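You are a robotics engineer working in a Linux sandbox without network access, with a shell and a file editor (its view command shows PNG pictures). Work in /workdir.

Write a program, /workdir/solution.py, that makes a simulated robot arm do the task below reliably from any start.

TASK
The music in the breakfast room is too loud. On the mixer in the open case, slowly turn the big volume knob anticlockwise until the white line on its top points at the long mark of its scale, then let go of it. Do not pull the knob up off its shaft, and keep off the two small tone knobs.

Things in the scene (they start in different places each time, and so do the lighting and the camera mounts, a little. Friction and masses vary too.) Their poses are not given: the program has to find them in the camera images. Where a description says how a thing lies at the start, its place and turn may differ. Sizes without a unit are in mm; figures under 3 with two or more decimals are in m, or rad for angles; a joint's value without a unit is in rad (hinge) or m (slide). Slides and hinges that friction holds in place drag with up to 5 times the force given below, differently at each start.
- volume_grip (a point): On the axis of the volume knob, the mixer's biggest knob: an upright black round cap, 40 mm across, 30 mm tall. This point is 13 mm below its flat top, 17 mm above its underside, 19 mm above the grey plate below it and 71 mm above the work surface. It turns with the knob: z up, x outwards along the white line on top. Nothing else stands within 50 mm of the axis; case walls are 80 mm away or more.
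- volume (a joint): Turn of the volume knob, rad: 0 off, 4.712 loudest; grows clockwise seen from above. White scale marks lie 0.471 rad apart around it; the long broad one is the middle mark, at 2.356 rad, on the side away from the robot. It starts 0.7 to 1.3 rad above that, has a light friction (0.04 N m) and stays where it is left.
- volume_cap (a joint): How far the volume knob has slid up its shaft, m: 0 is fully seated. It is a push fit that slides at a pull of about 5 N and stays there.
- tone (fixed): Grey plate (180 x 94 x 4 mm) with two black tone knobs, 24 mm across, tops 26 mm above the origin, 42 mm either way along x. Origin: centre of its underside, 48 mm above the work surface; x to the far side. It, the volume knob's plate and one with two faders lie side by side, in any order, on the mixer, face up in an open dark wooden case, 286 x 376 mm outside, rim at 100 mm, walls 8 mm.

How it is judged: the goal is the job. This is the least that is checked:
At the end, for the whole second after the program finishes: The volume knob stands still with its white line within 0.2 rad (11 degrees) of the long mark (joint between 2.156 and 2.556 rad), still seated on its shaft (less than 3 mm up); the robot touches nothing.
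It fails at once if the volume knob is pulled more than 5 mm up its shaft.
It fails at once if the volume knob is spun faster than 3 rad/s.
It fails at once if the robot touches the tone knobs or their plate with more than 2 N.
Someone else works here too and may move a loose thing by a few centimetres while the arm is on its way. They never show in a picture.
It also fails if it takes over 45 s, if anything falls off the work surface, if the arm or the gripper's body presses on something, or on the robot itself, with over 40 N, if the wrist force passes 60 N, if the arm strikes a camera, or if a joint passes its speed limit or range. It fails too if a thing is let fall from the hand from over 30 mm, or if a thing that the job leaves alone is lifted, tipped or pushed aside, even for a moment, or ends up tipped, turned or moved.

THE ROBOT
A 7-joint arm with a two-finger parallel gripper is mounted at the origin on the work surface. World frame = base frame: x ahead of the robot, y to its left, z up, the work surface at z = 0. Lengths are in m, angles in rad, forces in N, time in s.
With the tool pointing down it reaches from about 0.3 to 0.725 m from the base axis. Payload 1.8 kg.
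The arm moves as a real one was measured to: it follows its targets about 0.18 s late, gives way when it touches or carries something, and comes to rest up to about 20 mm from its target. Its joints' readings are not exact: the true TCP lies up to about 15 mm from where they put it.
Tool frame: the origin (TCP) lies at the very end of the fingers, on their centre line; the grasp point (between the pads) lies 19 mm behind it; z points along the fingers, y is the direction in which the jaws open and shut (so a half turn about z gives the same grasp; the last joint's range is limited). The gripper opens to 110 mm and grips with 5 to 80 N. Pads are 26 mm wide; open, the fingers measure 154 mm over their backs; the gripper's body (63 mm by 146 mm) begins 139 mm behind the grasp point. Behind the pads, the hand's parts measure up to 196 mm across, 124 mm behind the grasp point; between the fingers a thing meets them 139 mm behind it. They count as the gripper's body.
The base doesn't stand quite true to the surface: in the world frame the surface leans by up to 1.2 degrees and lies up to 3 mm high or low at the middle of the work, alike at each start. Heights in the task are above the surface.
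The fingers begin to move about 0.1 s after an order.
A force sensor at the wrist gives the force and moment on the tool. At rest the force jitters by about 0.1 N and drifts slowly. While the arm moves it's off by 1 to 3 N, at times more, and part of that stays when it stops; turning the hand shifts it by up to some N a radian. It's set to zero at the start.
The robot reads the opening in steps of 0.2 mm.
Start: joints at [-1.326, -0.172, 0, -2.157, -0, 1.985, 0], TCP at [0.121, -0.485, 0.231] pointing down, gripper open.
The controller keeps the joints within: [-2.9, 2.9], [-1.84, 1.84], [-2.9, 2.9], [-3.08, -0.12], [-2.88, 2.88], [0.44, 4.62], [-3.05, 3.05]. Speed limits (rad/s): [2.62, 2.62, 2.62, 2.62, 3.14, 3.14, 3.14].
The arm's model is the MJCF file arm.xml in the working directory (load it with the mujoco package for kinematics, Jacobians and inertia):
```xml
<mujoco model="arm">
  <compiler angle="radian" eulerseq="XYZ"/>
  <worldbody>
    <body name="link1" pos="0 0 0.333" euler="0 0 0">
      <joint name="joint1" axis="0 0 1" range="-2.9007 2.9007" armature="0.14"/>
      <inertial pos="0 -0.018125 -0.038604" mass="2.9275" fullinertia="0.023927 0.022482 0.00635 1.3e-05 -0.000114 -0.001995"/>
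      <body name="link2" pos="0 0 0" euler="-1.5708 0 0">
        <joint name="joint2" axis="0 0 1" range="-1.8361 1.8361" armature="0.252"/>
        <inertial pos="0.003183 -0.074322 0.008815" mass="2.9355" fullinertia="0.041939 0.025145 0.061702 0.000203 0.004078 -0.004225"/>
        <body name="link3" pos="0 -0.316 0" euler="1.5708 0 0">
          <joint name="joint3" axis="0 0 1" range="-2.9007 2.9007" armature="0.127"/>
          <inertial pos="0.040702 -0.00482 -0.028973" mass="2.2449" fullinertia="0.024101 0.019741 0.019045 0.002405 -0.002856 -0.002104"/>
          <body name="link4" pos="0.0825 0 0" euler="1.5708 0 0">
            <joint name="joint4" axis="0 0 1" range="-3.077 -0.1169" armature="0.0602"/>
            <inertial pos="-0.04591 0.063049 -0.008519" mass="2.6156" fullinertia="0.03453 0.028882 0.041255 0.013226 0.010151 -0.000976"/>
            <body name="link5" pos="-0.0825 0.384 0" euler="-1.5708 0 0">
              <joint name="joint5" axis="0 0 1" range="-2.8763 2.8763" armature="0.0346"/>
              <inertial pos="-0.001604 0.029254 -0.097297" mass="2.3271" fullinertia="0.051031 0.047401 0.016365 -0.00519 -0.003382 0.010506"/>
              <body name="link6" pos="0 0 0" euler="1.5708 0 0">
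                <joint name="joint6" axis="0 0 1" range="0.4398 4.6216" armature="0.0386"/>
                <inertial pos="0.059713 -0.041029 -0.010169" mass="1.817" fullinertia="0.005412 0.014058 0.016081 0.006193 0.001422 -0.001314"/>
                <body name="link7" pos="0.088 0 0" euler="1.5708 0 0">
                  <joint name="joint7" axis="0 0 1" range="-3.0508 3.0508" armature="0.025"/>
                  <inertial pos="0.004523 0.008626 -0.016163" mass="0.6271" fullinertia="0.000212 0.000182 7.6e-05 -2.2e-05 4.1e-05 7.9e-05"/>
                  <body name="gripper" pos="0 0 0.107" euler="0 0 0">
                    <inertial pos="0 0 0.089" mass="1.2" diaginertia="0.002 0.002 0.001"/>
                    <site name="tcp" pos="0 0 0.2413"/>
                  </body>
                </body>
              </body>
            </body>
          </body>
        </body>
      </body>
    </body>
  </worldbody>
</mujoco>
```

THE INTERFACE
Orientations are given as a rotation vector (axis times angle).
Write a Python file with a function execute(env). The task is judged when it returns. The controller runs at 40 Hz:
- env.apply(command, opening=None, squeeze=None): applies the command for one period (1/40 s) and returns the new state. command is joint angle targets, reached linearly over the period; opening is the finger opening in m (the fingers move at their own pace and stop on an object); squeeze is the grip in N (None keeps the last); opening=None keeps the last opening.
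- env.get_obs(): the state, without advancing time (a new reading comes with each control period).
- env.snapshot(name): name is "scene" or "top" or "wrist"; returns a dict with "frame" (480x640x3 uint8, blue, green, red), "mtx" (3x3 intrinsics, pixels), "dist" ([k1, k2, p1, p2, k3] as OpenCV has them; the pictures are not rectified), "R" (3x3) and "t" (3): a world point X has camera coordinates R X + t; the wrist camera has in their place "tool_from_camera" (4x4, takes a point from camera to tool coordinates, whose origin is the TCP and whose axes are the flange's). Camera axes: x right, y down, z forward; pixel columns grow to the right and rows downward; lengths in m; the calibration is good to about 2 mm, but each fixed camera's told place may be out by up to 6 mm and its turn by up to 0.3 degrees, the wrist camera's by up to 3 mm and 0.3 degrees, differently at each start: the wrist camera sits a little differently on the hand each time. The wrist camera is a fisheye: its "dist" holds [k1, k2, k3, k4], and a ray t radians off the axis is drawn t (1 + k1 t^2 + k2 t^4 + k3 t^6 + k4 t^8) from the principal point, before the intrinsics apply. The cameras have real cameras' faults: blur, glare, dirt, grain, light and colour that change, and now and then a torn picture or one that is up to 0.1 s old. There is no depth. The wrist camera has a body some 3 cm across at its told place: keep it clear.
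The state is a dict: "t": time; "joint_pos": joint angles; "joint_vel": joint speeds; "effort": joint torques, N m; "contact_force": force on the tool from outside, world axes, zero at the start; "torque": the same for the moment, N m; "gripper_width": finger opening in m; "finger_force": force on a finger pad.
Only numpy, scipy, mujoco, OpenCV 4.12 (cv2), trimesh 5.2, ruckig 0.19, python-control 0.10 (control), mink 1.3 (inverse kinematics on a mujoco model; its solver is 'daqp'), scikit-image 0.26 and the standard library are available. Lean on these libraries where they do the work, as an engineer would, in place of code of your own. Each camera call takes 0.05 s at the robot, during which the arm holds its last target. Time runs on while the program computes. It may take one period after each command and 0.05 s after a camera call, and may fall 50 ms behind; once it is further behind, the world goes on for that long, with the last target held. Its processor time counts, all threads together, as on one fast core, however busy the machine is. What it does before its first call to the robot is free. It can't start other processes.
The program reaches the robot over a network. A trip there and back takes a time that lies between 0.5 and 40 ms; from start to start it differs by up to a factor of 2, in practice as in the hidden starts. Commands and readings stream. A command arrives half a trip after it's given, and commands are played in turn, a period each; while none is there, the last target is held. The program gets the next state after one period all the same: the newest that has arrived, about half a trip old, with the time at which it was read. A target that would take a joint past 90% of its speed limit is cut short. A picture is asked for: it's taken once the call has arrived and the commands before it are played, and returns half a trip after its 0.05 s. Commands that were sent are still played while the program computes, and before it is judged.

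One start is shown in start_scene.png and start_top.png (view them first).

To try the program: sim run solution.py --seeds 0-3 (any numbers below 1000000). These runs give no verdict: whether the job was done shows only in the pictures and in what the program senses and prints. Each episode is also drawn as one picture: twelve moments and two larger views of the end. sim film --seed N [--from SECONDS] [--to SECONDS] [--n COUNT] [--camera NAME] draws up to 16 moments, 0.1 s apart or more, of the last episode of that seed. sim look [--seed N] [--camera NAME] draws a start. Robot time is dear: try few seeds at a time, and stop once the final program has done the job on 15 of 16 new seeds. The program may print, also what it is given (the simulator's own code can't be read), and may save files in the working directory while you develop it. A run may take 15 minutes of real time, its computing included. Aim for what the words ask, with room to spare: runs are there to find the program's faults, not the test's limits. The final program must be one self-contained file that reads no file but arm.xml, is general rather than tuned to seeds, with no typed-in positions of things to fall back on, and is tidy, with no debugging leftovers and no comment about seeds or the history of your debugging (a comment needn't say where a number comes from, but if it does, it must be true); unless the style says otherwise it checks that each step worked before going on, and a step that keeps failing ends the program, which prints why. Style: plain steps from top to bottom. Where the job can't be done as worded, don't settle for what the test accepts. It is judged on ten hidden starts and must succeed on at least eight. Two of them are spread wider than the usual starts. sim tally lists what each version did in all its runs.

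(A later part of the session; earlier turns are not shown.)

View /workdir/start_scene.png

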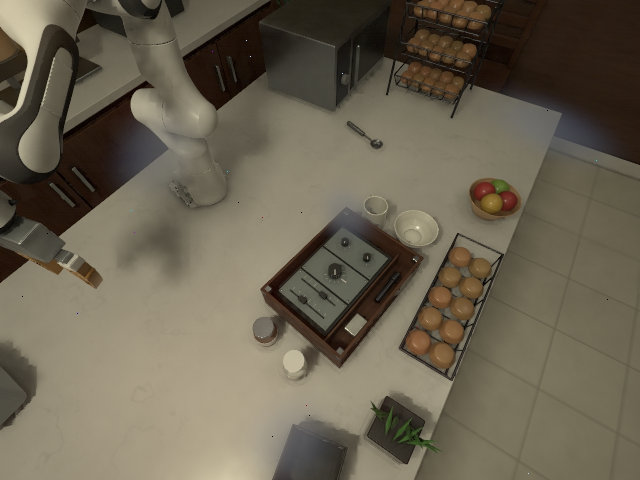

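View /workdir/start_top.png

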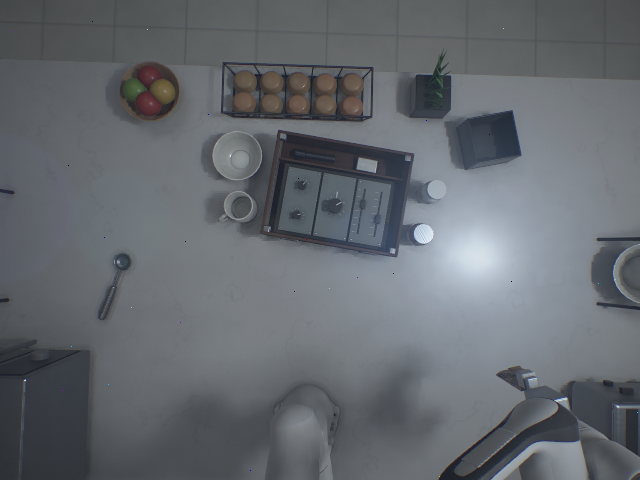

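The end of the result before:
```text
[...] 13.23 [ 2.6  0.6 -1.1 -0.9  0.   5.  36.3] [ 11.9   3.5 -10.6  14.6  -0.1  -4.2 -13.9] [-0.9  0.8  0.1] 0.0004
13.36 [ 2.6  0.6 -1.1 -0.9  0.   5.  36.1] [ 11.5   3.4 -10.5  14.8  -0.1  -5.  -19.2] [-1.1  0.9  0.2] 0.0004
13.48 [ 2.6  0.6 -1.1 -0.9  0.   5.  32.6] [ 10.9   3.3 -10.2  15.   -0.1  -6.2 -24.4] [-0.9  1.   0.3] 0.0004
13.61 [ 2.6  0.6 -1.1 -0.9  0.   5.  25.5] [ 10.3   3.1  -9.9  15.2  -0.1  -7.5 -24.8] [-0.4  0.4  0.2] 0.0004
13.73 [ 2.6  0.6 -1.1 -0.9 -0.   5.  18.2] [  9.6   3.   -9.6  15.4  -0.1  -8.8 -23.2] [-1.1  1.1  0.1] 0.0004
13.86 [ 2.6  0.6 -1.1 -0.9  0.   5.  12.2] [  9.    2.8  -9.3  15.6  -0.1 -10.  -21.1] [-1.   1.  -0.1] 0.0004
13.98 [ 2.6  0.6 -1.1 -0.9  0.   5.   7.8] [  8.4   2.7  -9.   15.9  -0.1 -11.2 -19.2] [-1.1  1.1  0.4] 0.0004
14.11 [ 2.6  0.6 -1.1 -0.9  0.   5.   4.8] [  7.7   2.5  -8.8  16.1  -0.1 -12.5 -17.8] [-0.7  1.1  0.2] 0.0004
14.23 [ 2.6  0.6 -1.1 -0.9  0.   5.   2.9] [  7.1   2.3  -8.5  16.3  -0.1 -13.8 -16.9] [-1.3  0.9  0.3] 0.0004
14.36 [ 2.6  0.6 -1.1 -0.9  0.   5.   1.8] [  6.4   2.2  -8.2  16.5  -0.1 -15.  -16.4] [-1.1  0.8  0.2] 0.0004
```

```bash
cd /workdir; cat > id.py <<'E'
import pickle,glob,numpy as np,mujoco
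np.set_printoptions(precision=3,suppress=True,linewidth=200)
m=mujoco.MjModel.from_xml_path("arm.xml");D=mujoco.MjData(m)
for f in sorted(glob.glob('d/hover*')):
    L=pickle.load(open(f,'rb'))['log']
    u=np.array([q+b for q,b,o in L]);q=np.array([o['joint_pos'] for _,_,o in L]);v=np.array([o['joint_vel'] for _,_,o in L]);e=np.array([o['effort'] for _,_,o in L])
    g=[]
    for x in q: D.qpos[:]=x;mujoco.mj_forward(m,D);g.append(D.qfrc_bias.copy())
    e-=g
    print(f)
    for j in (0,1,3,5,6):
        best=[]
        for dl in range(6):
            A=np.c_[np.roll(u[:,j],dl)-q[:,j],v[:,j],np.ones(len(q))][8:]
            c,r,*_=np.linalg.lstsq(A,e[8:,j]);best.append((float(np.sqrt(r[0]/len(A))),dl,c))
        print(j+1,min(best),e[:,j].std().round(3))
E
python id.py
```

```text
d/hover_464_170.pkl
1 (0.23373729196900542, 0, array([59.504, -9.537, -0.157])) 0.744
2 (0.2778686831698488, 0, array([40.273,  0.157, -0.893])) 0.615
4 (0.1701446488480184, 0, array([39.45 , -1.886,  0.716])) 0.865
6 (0.11371772706303794, 5, array([27.124, -2.204,  0.184])) 0.572
7 (0.11552636139308971, 3, array([20.645, -2.191, -0.081])) 0.34
d/hover_517_-8.pkl
1 (0.19879927987002594, 0, array([ 70.087, -10.248,  -0.596])) 0.518
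2 (0.246524698270267, 0, array([42.649, -1.376, -0.822])) 0.483
4 (0.17041140863026527, 2, array([46.186, -2.021,  0.741])) 0.74
6 (0.10761946071383402, 5, array([25.711, -1.922,  0.265])) 0.367
7 (0.08988884025407519, 3, array([22.576, -2.222, -0.052])) 0.421
d/hover_549_67.pkl
1 (0.18921286233149767, 0, array([ 74.939, -11.021,  -0.651])) 0.579
2 (0.2806993875598612, 0, array([52.238, -6.091, -1.087])) 0.957
4 (0.20449620524327608, 0, array([37.801, -3.287,  0.895])) 0.758
6 (0.09155875265189838, 5, array([ 7.869, -0.2  ,  0.495])) 0.121
7 (0.08847433113012504, 3, array([21.949, -2.083, -0.045])) 0.424
```

```bash
cd /workdir; cat > solution.py <<'E'
"""Turn the mixer's volume knob down until its white line points at the long mark.

A fixed camera finds the mixer; the wrist camera then measures the volume plate and the
white line. The hand takes the knob from above and turns it with the last joint alone.

Plate frame: origin on the knob's axis at the top of the plate, x towards the long mark,
z up. Angles are anticlockwise from the long mark. Units are m, rad, N and s.
"""
import cv2
import mink
import mujoco
import numpy as np
import ruckig
from scipy.ndimage import gaussian_filter1d
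from scipy.optimize import least_squares
from scipy.spatial.transform import Rotation

# The mixer
PLATE_Z = 0.052
PLATE_HALF_X, PLATE_HALF_Y = 0.090, 0.047
PLATE_PITCH = 0.100
SLOTS = (-1, 0, 1)
KNOB_WIDTH = 0.040
KNOB_TOP = 0.032

# Heights of the fingertips above the plate
TRAVEL_HEIGHT = 0.140
HOVER_HEIGHT = 0.060
GRIP_HEIGHT = 0.010

# The job
OPENING = 0.070
SQUEEZE = 20.0
TURN_SPEED = 0.4
SURVEY_YAW = 0.7
AIM_TOLERANCE = 0.025
DONE_TOLERANCE = 0.08
BUMP_FORCE = 8.0
HOLD_FORCE = 20.0
MAX_RISE = 0.002
LAST_GRIP_TIME = 30.0
LAST_TURN_TIME = 37.0

# The arm
PERIOD = 1 / 40
STICTION = np.array([0.008, 0.009, 0.006, 0.012, 0.010, 0.014, 0.015])
TOOL_DOWN = np.diag([1.0, -1.0, -1.0, 1.0])


class StepFailed(Exception):
    """A step did not work; the message says why."""


# ---------------------------------------------------------------- geometry

def pose(xyz=(0, 0, 0), rotvec=(0, 0, 0)):
    matrix = np.eye(4)
    matrix[:3, :3] = Rotation.from_rotvec(rotvec).as_matrix()
    matrix[:3, 3] = xyz
    return matrix


def transform(matrix, points):
    return points @ matrix[:3, :3].T + matrix[:3, 3]


def grid(xs, ys, z):
    x, y = np.meshgrid(xs, ys, indexing="ij")
    return np.stack([x, y, np.full_like(x, z)], axis=-1)


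def spokes(radii, angles, z, sideways=0.0):
    """Points on lines that run outwards from the z axis, each shifted to its left."""
    r, a = np.meshgrid(radii, angles, indexing="ij")
    cos, sin = np.cos(a), np.sin(a)
    return np.stack([r * cos - sideways * sin, r * sin + sideways * cos, np.full_like(r, z)], axis=-1)


def over_knob(plate, height, yaw):
    """The tool pose that points down the knob's axis."""
    return plate @ pose((0, 0, height), (0, 0, yaw)) @ TOOL_DOWN


# ---------------------------------------------------------------- the arm

class Arm:
    """Smooth joint moves, with an outer loop against the joints' stiction and sag."""

    def __init__(self, env):
        self.env = env
        self.model = mink.Configuration(mujoco.MjModel.from_xml_path("arm.xml"))
        self.state = env.get_obs()
        self.goal = self.joints
        self.trim = np.zeros(7)
        self.nudge = np.zeros(7)
        self.holding = False

    @property
    def joints(self):
        return np.array(self.state["joint_pos"])

    @property
    def force(self):
        return np.array(self.state["contact_force"])

    @property
    def servoed(self):
        """With the knob in hand only the last joint is servoed, so that the rest give way."""
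        return slice(6 if self.holding else 0, 7)

    def tool(self):
        self.model.update(self.joints)
        return self.model.get_transform_frame_to_world("tcp", "site").as_matrix()

    def solve(self, target):
        task = mink.FrameTask("tcp", "site", position_cost=1.0, orientation_cost=0.3, gain=0.5)
        task.set_target(mink.SE3.from_matrix(target))
        guess = self.goal.copy()
        guess[0] = np.arctan2(target[1, 3], target[0, 3])
        guess[6] = guess[0] - np.arctan2(target[1, 0], target[0, 0])
        self.model.update(guess)
        for _ in range(60):
            if np.abs(task.compute_error(self.model)).max() < 2e-5:
                return self.model.q
            self.model.integrate_inplace(mink.solve_ik(self.model, [task], 1.0, "daqp", 1e-5), 1.0)
        raise StepFailed("the knob is out of reach")

    def step(self, opening=None):
        self.nudge[self.servoed] = (STICTION * np.tanh((self.goal - self.joints) / 0.005))[self.servoed]
        self.state = self.env.apply(self.goal + self.trim + self.nudge, opening, SQUEEZE)

    def wait(self, seconds, guard=None):
        for _ in range(round(seconds / PERIOD)):
            self.step()
            if guard:
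                guard()

    def move_joints(self, end, speed, guard=None):
        plan = ruckig.InputParameter(7)
        plan.current_position, plan.target_position = list(self.goal), list(end)
        plan.max_velocity = [speed] * 7
        plan.max_acceleration = [2.5 * speed] * 7
        plan.max_jerk = [12 * speed] * 7
        path = ruckig.Trajectory(7)
        ruckig.Ruckig(7).calculate(plan, path)
        for t in np.arange(0, path.duration, PERIOD) + PERIOD:
            self.goal = np.array(path.at_time(min(t, path.duration))[0])
            self.wait(PERIOD, guard)
        self.wait(0.35, guard)

    def settle(self, seconds, guard=None):
        """Trim the targets until the joints stand at their goal, or the time is up."""
        for _ in range(round(seconds / PERIOD)):
            error = (self.goal - self.joints)[self.servoed]
            if np.abs(error).max() < 0.002:
                break
            self.trim[self.servoed] += np.clip(7 * error, -0.03, 0.03) * PERIOD
            self.wait(PERIOD, guard)
        self.wait(0.15, guard)

    def move(self, target, speed, settle=0.0, guard=None):
        self.move_joints(self.solve(target), speed, guard)
        self.settle(settle, guard)

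    def move_fingers(self, opening, seconds):
        for width in np.linspace(self.state["gripper_width"], opening, round(seconds / PERIOD)):
            self.step(width)
        self.wait(0.3)


# ---------------------------------------------------------------- seeing

class View:
    """One picture, whose brightness can be looked up at points in the world."""

    def __init__(self, shot, tool=None):
        self.mtx, self.dist = np.array(shot["mtx"], float), np.array(shot["dist"], float)
        self.grey = cv2.cvtColor(shot["frame"], cv2.COLOR_BGR2GRAY).astype(np.float32) + 10
        self.fisheye = tool is not None
        if self.fisheye:
            self.camera_from_world = np.linalg.inv(tool @ shot["tool_from_camera"])
        else:
            self.camera_from_world = pose(shot["t"], Rotation.from_matrix(shot["R"]).as_rotvec())
        self.eye = np.linalg.inv(self.camera_from_world)[:3, 3]

    def sample(self, frame, points):
        """Brightness at a 2-d array of points given in `frame`."""
        rays = transform(self.camera_from_world @ frame, points).reshape(-1, 1, 3)
        if self.fisheye:
            pixels = cv2.fisheye.distortPoints(rays[..., :2] / rays[..., 2:], self.mtx, self.dist)
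        else:
            pixels = cv2.projectPoints(rays, np.zeros(3), np.zeros(3), self.mtx, self.dist)[0]
        pixels = pixels.reshape(*points.shape[:2], 2).astype(np.float32)
        return cv2.remap(self.grey, pixels, None, cv2.INTER_LINEAR, borderMode=cv2.BORDER_REPLICATE)


def match_plates(view, low, high):
    """Search a box of the surface for three light plates edged in dark: (score, middle pose)."""
    cell, pad = 0.005, 42
    xs, ys = (np.arange(a - pad * cell, b + pad * cell, cell) for a, b in zip(low, high))
    plan = cv2.GaussianBlur(np.log(view.sample(pose(), grid(xs, ys, PLATE_Z))), (0, 0), 0.7)
    span = np.arange(-pad, pad + 1) * cell
    matches = []
    for yaw in np.radians(np.arange(-90, 90, 3)):
        local = np.abs(transform(pose(rotvec=(0, 0, -yaw)), grid(span, span, 0.0)))
        x, y = local[..., 0], local[..., 1]
        outside = np.maximum(x - PLATE_HALF_X, np.minimum(y, abs(y - PLATE_PITCH)) - PLATE_HALF_Y)
        band = (abs(outside) < 0.016).astype(np.float32)
        template = np.clip(0.5 - outside / (1.5 * cell), 0, 1).astype(np.float32)
        template = (template - template[band > 0].mean()) * band
        # Normalised correlation, with a floor under the variance so that blank areas score low.
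        mean, square = (cv2.matchTemplate(p, band, cv2.TM_CCORR) / band.sum() for p in (plan, plan ** 2))
        spread = np.sqrt((square - mean ** 2 + 0.005) * band.sum() * (template ** 2).sum())
        _, score, _, (j, i) = cv2.minMaxLoc(cv2.matchTemplate(plan, template, cv2.TM_CCORR) / spread)
        matches.append((score, xs[i + pad], ys[j + pad], yaw))
    score, x, y, yaw = max(matches)
    if x * np.cos(yaw) + y * np.sin(yaw) < 0:
        yaw += np.pi
    return score, pose((x, y, PLATE_Z), (0, 0, yaw))


def knob_darkness(view, plate):
    """How much darker than its plate the place of a volume knob's top is."""
    face = grid(np.linspace(-0.08, 0.08, 30), np.linspace(-0.04, 0.04, 15), 0.0)
    top = spokes(np.linspace(0.004, 0.015, 6), np.radians(np.arange(0, 360, 10)), KNOB_TOP)
    return np.log(np.median(view.sample(plate, face)) / np.percentile(view.sample(plate, top), 65))


def find_volume_plate(view, low, high):
    """The rough pose of the volume plate and its slot in the row, or None if unsure."""
    score, middle = match_plates(view, low, high)
    plates = [middle @ pose((0, slot * PLATE_PITCH, 0)) for slot in SLOTS]
    darkness = [knob_darkness(view, plate) for plate in plates]
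    _, second, first = np.argsort(darkness)
    if score < 0.55 or darkness[first] < max(darkness[second], 0) + 0.12:
        return None
    return plates[first], SLOTS[first]


def plate_outlines(slot):
    """Points on the edges of all three plates, and their outward normals, in the plate frame."""
    points, normals = [], []
    for centre in (np.array(SLOTS) - slot) * PLATE_PITCH:
        for side in (-1.0, 1.0):
            for x in np.linspace(-0.075, 0.075, 21):
                points.append((x, centre + side * PLATE_HALF_Y, 0))
                normals.append((0, side, 0))
            for y in np.linspace(-0.032, 0.032, 11):
                points.append((side * PLATE_HALF_X, centre + y, 0))
                normals.append((side, 0, 0))
    return np.array(points), np.array(normals)


def fit_plate(view, plate, slot):
    """Fit the plate's pose to the edges in the picture: (pose, share of the edges that agree)."""
    points, normals = plate_outlines(slot)
    along = np.cross(normals, (0, 0, 1))

    def misfit(change, edges, eye):
        # The seventh unknown is the width by which blur swells the light plates.
        undo = np.linalg.inv(pose(change[:3], change[3:6]))
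        edges, eye = transform(undo, edges), transform(undo, eye)
        hits = eye + (edges - eye) * (eye[2] / (eye[2] - edges[:, 2:]))
        return ((hits - points) * normals).sum(axis=1) - change[6]

    for reach in (0.012, 0.006, 0.003):
        offsets = np.arange(-reach, reach, 0.00025)
        across = points[:, None] + normals[:, None] * offsets[:, None]
        profiles = sum(view.sample(plate, across + shift * along[:, None]) for shift in (-0.0015, 0, 0.0015))
        slopes = gaussian_filter1d(profiles, 3, axis=1, order=1, mode="nearest")
        edges = points + normals * offsets[slopes.argmin(axis=1), None]
        fit = least_squares(misfit, np.zeros(7), args=(edges, transform(np.linalg.inv(plate), view.eye)),
                            loss="cauchy", f_scale=reach / 6, x_scale=[0.001] * 3 + [0.01] * 3 + [0.001],
                            gtol=None, ftol=1e-5, max_nfev=25)
        plate = plate @ pose(fit.x[:3], fit.x[3:6])
    return plate, np.mean(np.abs(fit.fun) < 0.001)


def white_spoke(view, plate, inner, outer, z):
    """The angle of the one white line that spans the given radii, or None if none stands out."""
    angles = np.radians(np.arange(-180, 180, 0.5))
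    radii = np.linspace(inner, outer, 12)
    left, middle, right = (view.sample(plate, spokes(radii, angles, z, side)) for side in (0.0045, 0, -0.0045))
    ridge = np.median(np.log(middle / np.maximum(left, right)), axis=0).clip(0)
    ridge = gaussian_filter1d(ridge, 6, mode="wrap")
    best = angles[ridge.argmax()]
    rival = ridge[np.cos(angles - best) < np.cos(0.45)].max()
    return best if ridge.max() > max(0.05, 2.5 * rival) else None


class WristCamera:
    """Keeps track of the volume plate and reads the knob."""

    def __init__(self, arm, plate, slot):
        self.arm, self.plate, self.slot = arm, plate, slot
        self.mount_error = np.zeros(3)

    def view(self):
        shot = self.arm.env.snapshot("wrist")
        self.arm.step()
        return View(shot, self.arm.tool() @ pose(self.mount_error))

    def search(self):
        """Find the plates afresh near where they are thought to be."""
        middle = (self.plate @ pose((0, -self.slot * PLATE_PITCH, 0)))[:2, 3]
        for _ in range(3):
            view = self.view()
            found = find_volume_plate(view, middle - 0.08, middle + 0.08)
            if found:
                plate, agreement = fit_plate(view, *found)
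                if agreement > 0.45:
                    self.plate, self.slot = plate, found[1]
                    return True
        return False

    def measure(self):
        """Update the plate from two pictures that agree; return the line's angle, None if unclear."""
        previous, previous_angle = None, None
        for _ in range(7):
            view = self.view()
            plate, agreement = fit_plate(view, self.plate, self.slot)
            if agreement < 0.4:
                continue
            line = white_spoke(view, plate, 0.008, 0.018, KNOB_TOP)
            mark = white_spoke(view, plate, 0.030, 0.042, 0.0)
            angle = line if mark is not None and abs(mark) < 0.06 else None
            if previous is not None and np.linalg.norm((plate - previous)[:3, 3]) < 0.0015:
                self.plate = plate
                if None not in (angle, previous_angle) and abs(angle - previous_angle) < 0.04:
                    return (angle + previous_angle) / 2
                if angle is None and previous_angle is None:
                    return None
            previous, previous_angle = plate, angle
        raise StepFailed("the wrist camera gives no steady view of the plates")


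# ---------------------------------------------------------------- the steps

def find_mixer(env):
    for name in ("top", "top", "scene") * 2:
        found = find_volume_plate(View(env.snapshot(name)), (0.2, -0.55), (0.8, 0.55))
        if found:
            return found
    raise StepFailed("the fixed cameras do not show the mixer and its volume knob")


def approach(arm, camera):
    """Go high above the knob and pick it up in the wrist camera, from another side if need be."""
    arm.step(OPENING)
    for yaw in (SURVEY_YAW, 0.0, -SURVEY_YAW):
        arm.move(over_knob(camera.plate, TRAVEL_HEIGHT, yaw), speed=1.0)
        if camera.search():
            return
    raise StepFailed("the wrist camera does not show the volume knob")


def calibrate(arm, camera):
    """Look with the hand turned both ways: the knob seems to shift by the camera's mount error."""
    places, axes = [], []
    hover = arm.solve(over_knob(camera.plate, HOVER_HEIGHT, SURVEY_YAW))
    for turn, speed in ((0.0, 0.4), (2 * SURVEY_YAW, 1.4)):
        arm.move_joints(hover + turn * np.eye(7)[6], speed)
        arm.settle(0.8)
        camera.measure()
        places.append(transform(camera.plate, np.array([0, 0, KNOB_TOP / 2]))[:2])
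        axes.append(arm.tool()[:2, :2])
    error = np.linalg.solve(axes[0] - axes[1], places[1] - places[0])
    if np.linalg.norm(error) > 0.010:
        raise StepFailed("two views of the knob disagree about where it is")
    camera.mount_error[:2] = error


def read_knob(arm, camera):
    """Read the white line from above, turning the hand if glare hides it."""
    angle = camera.measure()
    for yaw in (0.0, SURVEY_YAW, -SURVEY_YAW):
        if angle is None:
            arm.move(over_knob(camera.plate, HOVER_HEIGHT, yaw), speed=1.4)
            angle = camera.measure()
    if angle is None:
        raise StepFailed("the white line and the long mark cannot be made out")
    return angle


def lower(arm, camera, yaw):
    """Bring the open fingers down either side of the knob and centre them on it."""
    arm.move(over_knob(camera.plate, HOVER_HEIGHT, yaw), speed=1.0, settle=0.5)
    free = arm.force

    def guard():
        if np.linalg.norm(arm.force - free) > BUMP_FORCE:
            raise StepFailed("the fingers met something on the way down")

    for _ in range(3):
        arm.move(over_knob(camera.plate, GRIP_HEIGHT, yaw), speed=0.15, settle=1.2, guard=guard)
        camera.measure()
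        x, y, z = transform(np.linalg.inv(camera.plate), arm.tool()[:3, 3])
        if np.hypot(x, y) < 0.002 and abs(z - GRIP_HEIGHT) < 0.003:
            return
    raise StepFailed("the hand does not centre on the knob")


def grip(arm):
    arm.holding = True
    arm.move_fingers(KNOB_WIDTH - 0.015, 1.0)
    if abs(arm.state["gripper_width"] - KNOB_WIDTH) > 0.008 or arm.state["finger_force"] < SQUEEZE / 4:
        raise StepFailed("the fingers did not close on the knob")


def turn_to_mark(arm, camera, angle):
    """Turn slowly by the angle that was read, then look and make up for any slip."""
    force, height = arm.force, arm.tool()[2, 3]

    def guard():
        if arm.tool()[2, 3] - height > MAX_RISE:
            raise StepFailed("the hand began to rise with the knob in it")
        if np.linalg.norm(arm.force - force) > HOLD_FORCE:
            raise StepFailed("the hand strains against the knob")

    for _ in range(3):
        # The last joint's axis points down, so a negative step turns the knob anticlockwise.
        end = arm.goal.copy()
        end[6] = np.clip(arm.joints[6] + angle, -2.95, 2.95)
        arm.move_joints(end, TURN_SPEED, guard)
        arm.settle(0.4, guard)
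        angle = camera.measure()
        if angle is None or abs(angle) < AIM_TOLERANCE or arm.state["t"] > LAST_TURN_TIME:
            return


def let_go(arm, camera):
    """Open the fingers, and rise only once they are clear of the knob."""
    for _ in range(3):
        arm.move_fingers(OPENING, 0.6)
        if arm.state["gripper_width"] > OPENING - 0.005:
            break
    else:
        raise StepFailed("the fingers do not open")
    arm.holding = False
    arm.goal = arm.joints
    hand = np.linalg.inv(camera.plate) @ arm.tool()
    arm.move(over_knob(camera.plate, HOVER_HEIGHT + 0.015, np.arctan2(hand[1, 0], hand[0, 0])), speed=0.25)


def turn_down(env):
    arm = Arm(env)
    camera = WristCamera(arm, *find_mixer(env))
    approach(arm, camera)
    calibrate(arm, camera)
    angle = read_knob(arm, camera)
    print(f"The white line starts {-angle:.3f} rad clockwise of the long mark.")

    while abs(angle) > DONE_TOLERANCE:
        if arm.state["t"] > LAST_GRIP_TIME:
            raise StepFailed(f"no time for another try; the line is {abs(angle):.2f} rad off the mark")
        try:
            # Half the turn either side of the long mark keeps the fingers from hiding it.
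            lower(arm, camera, angle / 2)
            grip(arm)
            turn_to_mark(arm, camera, angle)
        except StepFailed as reason:
            print(f"Backing off: {reason}.")
        let_go(arm, camera)
        angle = read_knob(arm, camera)
    print(f"Done: the knob is let go with its line {abs(angle):.3f} rad off the long mark.")


def execute(env):
    cv2.setNumThreads(1)
    try:
        turn_down(env)
    except StepFailed as reason:
        print(f"Stopped: {reason}.")
E
cat > dbg_tail.py <<'E'

import pickle
_ex=execute
def execute(env):
    np.set_printoptions(precision=2,suppress=True,linewidth=200)
    L=[];SH=[];G=globals();C={}
    st=Arm.step
    def step(s,opening=None):
        st(s,opening);L.append((s.goal.copy(),s.trim+s.nudge,s.holding,s.state));C['a']=s
    Arm.step=step
    me=WristCamera.measure
    def measure(s):
        a=me(s);h=np.linalg.inv(s.plate)@s.arm.tool()
        print(f"  meas t={s.arm.state['t']:.1f}",None if a is None else round(a,3),h[:3,3]*1e3,'mount',s.mount_error[:2]*1e3,'agree',np.array(C.pop('ag',[])));return a
    WristCamera.measure=measure
    fp=fit_plate
    def f2(v,p,k):
        r=fp(v,p,k);C.setdefault('ag',[]).append(r[1]);SH.append((dict(v.__dict__,grey=(v.grey-10).astype('u1')),r[0],k));return r
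    G['fit_plate']=f2
    old={n:G[n] for n in('lower','grip','turn_to_mark','let_go')}
    for n,f in old.items():
        def w(*a,f=f,n=n):
            r=f(*a);s=C['a'];print(n,f"t={s.state['t']:.1f}",s.tool()[:3,3]*1e3,'F',s.force,'Mz',round(s.state['torque'][2],3),round(s.state['gripper_width'],4),round(s.state['finger_force'],1));return r
        G[n]=w
    try:_ex(env)
    finally:
        G.update(old);G['fit_plate']=fp;Arm.step=st;WristCamera.measure=me
        p=SH[0][1];pickle.dump((L,SH),open(f"d/run_{int(p[0,3]*1e3)}_{int(p[1,3]*1e3)}.pkl","wb"))
E
cat > t3.py <<'E'
from solution import *
import pickle,glob,time
for f in sorted(glob.glob('d/start*')):
    d=pickle.load(open(f,'rb'))
    for n in('top','scene'):
        t=time.process_time();v=View(d[n][0]);r=find_volume_plate(v,(.2,-.55),(.8,.55));print(n,time.process_time()-t,match_plates(v,(.2,-.55),(.8,.55))[0],r and (r[0][:3,3],r[1]))
s=d['top'][0]
print([ (lambda v:(round(match_plates(v,(.2,-.55),(.8,.55))[0],2),(find_volume_plate(v,(.2,-.55),(.8,.55)) or [0,None])[1]))(View(dict(s,frame=cv2.imread(f)))) for f in sorted(glob.glob('looks/top*'))])
for f in sorted(glob.glob('d/hover*')):
    d=pickle.load(open(f,'rb'));m=(d['P']@pose((0,-d['k']*.1,0)))[:2,3]
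    for s,tool,o in d['shots'][::2]:
        v=View(s,tool);r=find_volume_plate(v,m-.08,m+.08)
        if r is None: print('none',match_plates(v,m-.08,m+.08)[0]);continue
        p,a=fit_plate(v,*r);print(round(match_plates(v,m-.08,m+.08)[0],2),p[:3,3].round(4),round(a,2),white_spoke(v,p,.008,.018,KNOB_TOP),white_spoke(v,p,.03,.042,0))
class E:
    def get_obs(s): return dict(joint_pos=[-1.326,-.172,0,-2.157,0,1.985,0])
a=Arm(E())
for x,y,yaw in[(.4,0,1.2),(.68,.15,-1),(.33,.2,1.6),(.45,-.35,-1.6)]:
    print(a.solve(over_knob(pose((x,y,.052),(0,0,yaw)),.14,.7)).round(2))
E
python t3.py
```

```text
top 0.12165320600000007 0.857698380947113 (array([0.465, 0.17 , 0.052]), 0)
scene 0.11053336199999997 0.6791959404945374 None
top 0.10930001200000006 0.8755976557731628 (array([0.5508819 , 0.06659258, 0.052     ]), 1)
scene 0.10497028000000008 0.8793585896492004 (array([0.54079117, 0.06781476, 0.052     ]), 1)
[(0.85, 1), (0.86, -1), (0.9, 1), (0.81, 0), (0.89, 1), (0.85, -1), (0.91, 1), (0.89, 0), (0.83, 0), (0.82, 0), (0.89, 1), (0.79, -1), (0.9, 1), (0.85, -1), (0.87, 1), (0.69, -1), (0.7, -1), (0.92, 0), (0.9, -1), (0.88, 0), (0.86, 1), (0.91, -1), (0.85, -1), (0.78, 0), (0.93, -1), (0.81, -1), (0.9, 1), (0.81, 1), (0.9, 0), (0.87, 0), (0.85, 1), (0.87, 0), (0.85, 1), (0.91, 1), (0.9, 0), (0.91, -1), (0.86, 1), (0.91, -1), (0.93, 1), (0.9, -1)]
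none 0.7807725667953491
none 0.7644665837287903
0.71 [0.3994 0.225  0.0564] 0.89 None None
0.72 [0.4752 0.1585 0.0567] 0.84 -1.1257373675363425 -0.008726646259971648
0.77 [0.476  0.1575 0.0564] 0.84 -1.1257373675363425 -0.008726646259971648
0.7 [ 0.5357 -0.0149  0.0552] 0.86 -0.8726646259971648 0.0
0.68 [0.5124 0.0833 0.0546] 0.79 3.1066860685499065 1.457349925415265
0.63 [0.5122 0.0821 0.0549] 0.7 None 0.9948376736367679
0.77 [ 0.5342 -0.013   0.0552] 0.92 -0.8726646259971648 None
0.81 [ 0.5333 -0.012   0.0551] 0.93 -0.8726646259971648 0.0
0.86 [0.5509 0.0633 0.0541] 1.0 -0.7243116395776468 0.008726646259971648
0.83 [0.5497 0.0636 0.0548] 0.94 -0.7330382858376184 0.008726646259971648
0.83 [0.5509 0.0652 0.0549] 0.96 -0.7243116395776468 0.008726646259971648
0.77 [0.5502 0.0619 0.0536] 0.86 -0.7766715171374766 None
0.71 [0.5508 0.0604 0.0538] 0.79 -0.767944870877505 0.0
[-0.   -0.45 -0.   -2.53 -0.    2.07 -1.9 ]
[ 0.22  0.47  0.   -1.4  -0.    1.88  0.52]
[ 0.54 -0.5  -0.   -2.57 -0.    2.07 -1.76]
[-0.66  0.07 -0.   -1.98 -0.    2.05  0.24]
```

```bash
cd /workdir; python - <<'E'
s=open('solution.py').read()
a=s.index('def find_volume_plate');b=s.index('def plate_outlines')
s=s[:a]+s[b:]
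s=s.replace('''def over_knob(''','''def beside(plate, slots):
    """The pose of the plate so many slots to the left."""
    return plate @ pose((0, slots * PLATE_PITCH, 0))


def over_knob(''')
a=s.index('def white_spoke');b=s.index('class WristCamera')
s=s[:a]+'''def spoke_contrast(view, plate, radii, angles, z):
    """For each angle, how much lighter a line running outwards is than both its sides."""
    left, middle, right = (view.sample(plate, spokes(radii, angles, z, side)) for side in (0.0045, 0, -0.0045))
    return np.median(np.log(middle / np.maximum(left, right)), axis=0).clip(0)


def shows_long_mark(view, plate):
    contrast = spoke_contrast(view, plate, np.linspace(0.028, 0.042, 12), np.linspace(-0.02, 0.02, 5), 0.0)
    return contrast.max() > 0.05


def line_angle(view, plate):
    """The angle of the white line on the knob, or None if no one line stands out."""
    angles = np.radians(np.arange(-180, 180, 0.5))
    contrast = spoke_contrast(view, plate, np.linspace(0.008, 0.018, 12), angles, KNOB_TOP)
    contrast = gaussian_filter1d(contrast, 6, mode="wrap")
    best = angles[contrast.argmax()]
    rival = contrast[np.cos(angles - best) < np.cos(0.45)].max()
    return best if contrast.max() > max(0.05, 2.5 * rival) else None


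'''+s[b:]
a=s.index('        """Find the plates afresh');b=s.index('    def measure')
s=s[:a]+'''        """Find the plates afresh nearby, and among them the one with the knob and the long mark."""
        near = beside(self.plate, -self.slot)[:2, 3]
        for _ in range(3):
            view = self.view()
            _, middle = match_plates(view, near - 0.07, near + 0.07)
            middle, agreement = fit_plate(view, middle, 0)
            slots = [slot for slot in SLOTS if shows_long_mark(view, beside(middle, slot))
                     and knob_darkness(view, beside(middle, slot)) > 0.1]
            if agreement > 0.5 and len(slots) == 1:
                self.plate, self.slot = beside(middle, slots[0]), slots[0]
                return True
        return False

'''+s[b:]
s=s.replace('''            line = white_spoke(view, plate, 0.008, 0.018, KNOB_TOP)
            mark = white_spoke(view, plate, 0.030, 0.042, 0.0)
            angle = line if mark is not None and abs(mark) < 0.06 else None
''','''            angle = line_angle(view, plate) if shows_long_mark(view, plate) else None
''').replace("abs(angle - previous_angle) < 0.04","abs(angle - previous_angle) < 0.06")
s=s.replace('''    for name in ("top", "top", "scene") * 2:
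        found = find_volume_plate(View(env.snapshot(name)), (0.2, -0.55), (0.8, 0.55))
        if found:
            return found
''','''    """The rough pose of the volume plate, and its slot in the row of three."""
    for name in ("top", "top", "scene") * 2:
        view = View(env.snapshot(name))
        score, middle = match_plates(view, *REACH_BOX)
        darkness = [knob_darkness(view, beside(middle, slot)) for slot in SLOTS]
        _, second, first = np.argsort(darkness)
        if score > 0.55 and darkness[first] > max(darkness[second], 0) + 0.1:
            return beside(middle, SLOTS[first]), SLOTS[first]
''')
s=s.replace("PERIOD = 1 / 40\n","PERIOD = 1 / 40\nREACH_BOX = (0.15, -0.6), (0.8, 0.6)\n").replace("AIM_TOLERANCE = 0.025","AIM_TOLERANCE = 0.04").replace("DONE_TOLERANCE = 0.08","DONE_TOLERANCE = 0.09")
open('solution.py','w').write(s)
E
cat > t3.py <<'E'
from solution import *
import pickle,glob,time
for f in sorted(glob.glob('d/hover*')):
    d=pickle.load(open(f,'rb'))
    for s,tool,o in d['shots'][::2]:
        v=View(s,tool);c=WristCamera(None,d['P'],d['k']);c.view=lambda:v
        print(c.search(),c.slot==d['k'],c.measure())
E
python t3.py && cat solution.py dbg_tail.py > dbg.py && sim run dbg.py --seeds 1-2
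```

```text
True True -1.1082840750163994
True True -1.117010721276371
True True -1.117010721276371
True True -1.1257373675363425
True True -1.1257373675363425
True True -0.8639379797371931
True True -0.8464846872172498
True True -0.8639379797371931
True True -0.8726646259971648
True True -0.8726646259971648
True True -0.7330382858376184
True True -0.7330382858376184
True True -0.7243116395776468
True True -0.7766715171374766
True True -0.7592182246175333
seed 1: ran (25.52 s, 0.2 s of it while the program computed)
  peaks (forces smoothed over 0.04 s; joint_speed as a share of its limit): {'wrist_N': 2.54, 'joint_speed': 0.45}
  printed:
      meas t=5.9 -1.13 [ 1.95 -0.5  59.18] mount [0. 0.] agree [0.94 0.92 0.92]
      meas t=9.0 -1.108 [ 0.12 -1.41 59.55] mount [0. 0.] agree [0.87 0.89]
      meas t=9.1 -1.108 [-0.46  0.69 59.54] mount [1.81 1.29] agree [0.87 0.88]
    The white line starts 1.108 rad clockwise of the long mark.
      meas t=14.2 -1.108 [-0.29  0.13  9.94] mount [1.81 1.29] agree [0.84 0.82]
    lower t=14.2 [476.12 158.45  66.85] F [0.13 2.18 0.13] Mz 0.043 0.0699 0.0
    grip t=15.6 [476.09 158.52  66.84] F [0.01 2.37 0.02] Mz 0.036 0.0376 20.0
      meas t=20.0 -0.044 [-0.28 -0.65 10.49] mount [1.81 1.29] agree [0.84 0.83]
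      meas t=21.4 0.0 [-0.23 -0.66 10.51] mount [1.81 1.29] agree [0.85 0.84]
    turn_to_mark t=21.4 [476.64 158.07  66.89] F [ 0.43  2.17 -1.7 ] Mz -0.05 0.0376 20.0
    let_go t=24.0 [475.3  159.58 129.96] F [-0.98  2.61  0.17] Mz 0.031 0.0699 0.0
      meas t=24.2 0.009 [ 0.98  1.48 73.4 ] mount [1.81 1.29] agree [0.92 0.92]
    Done: the knob is let go with its line 0.009 rad off the long mark.
seed 2: ran (24.33 s, 0.21 s of it while the program computed)
  peaks (forces smoothed over 0.04 s; joint_speed as a share of its limit): {'wrist_N': 2.78, 'joint_speed': 0.45}
  printed:
      meas t=5.6 -0.825 [ 0.66  1.23 59.36] mount [0. 0.] agree [0.82 0.77 0.76]
      meas t=8.7 -0.724 [ 2.64 -2.31 58.2 ] mount [0. 0.] agree [0.95 0.97]
      meas t=8.8 -0.724 [-1.   -1.81 58.21] mount [ 3.19 -1.98] agree [0.96 0.96]
    The white line starts 0.724 rad clockwise of the long mark.
      meas t=14.1 -0.729 [-0.12 -0.74  9.84] mount [ 3.19 -1.98] agree [0.89 0.89]
    lower t=14.1 [552.16  62.55  64.83] F [ 0.14  0.09 -0.1 ] Mz 0.003 0.0699 0.0
    grip t=15.4 [552.35  62.81  64.86] F [-0.36  0.3   0.25] Mz 0.005 0.0376 20.0
      meas t=18.9 -0.044 [ 0.12 -0.56 11.1 ] mount [ 3.19 -1.98] agree [0.69 0.69]
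      meas t=20.2 -0.009 [ 0.14 -0.52 11.11] mount [ 3.19 -1.98] agree [0.7  0.72]
    turn_to_mark t=20.2 [552.38  62.94  64.9 ] F [ 0.15  0.7  -0.49] Mz -0.12 0.0376 20.0
    let_go t=22.9 [555.06  65.87 128.59] F [-0.09  0.4   0.05] Mz -0.004 0.0699 0.0
      meas t=23.0 0.009 [ 2.39  3.57 75.29] mount [ 3.19 -1.98] agree [0.74 0.76]
    Done: the knob is let go with its line 0.009 rad off the long mark.
seed 1 drawn, picture: /workdir/pics/film_7_1.png
seed 2 drawn, picture: /workdir/pics/film_7_2.png
2 run
```

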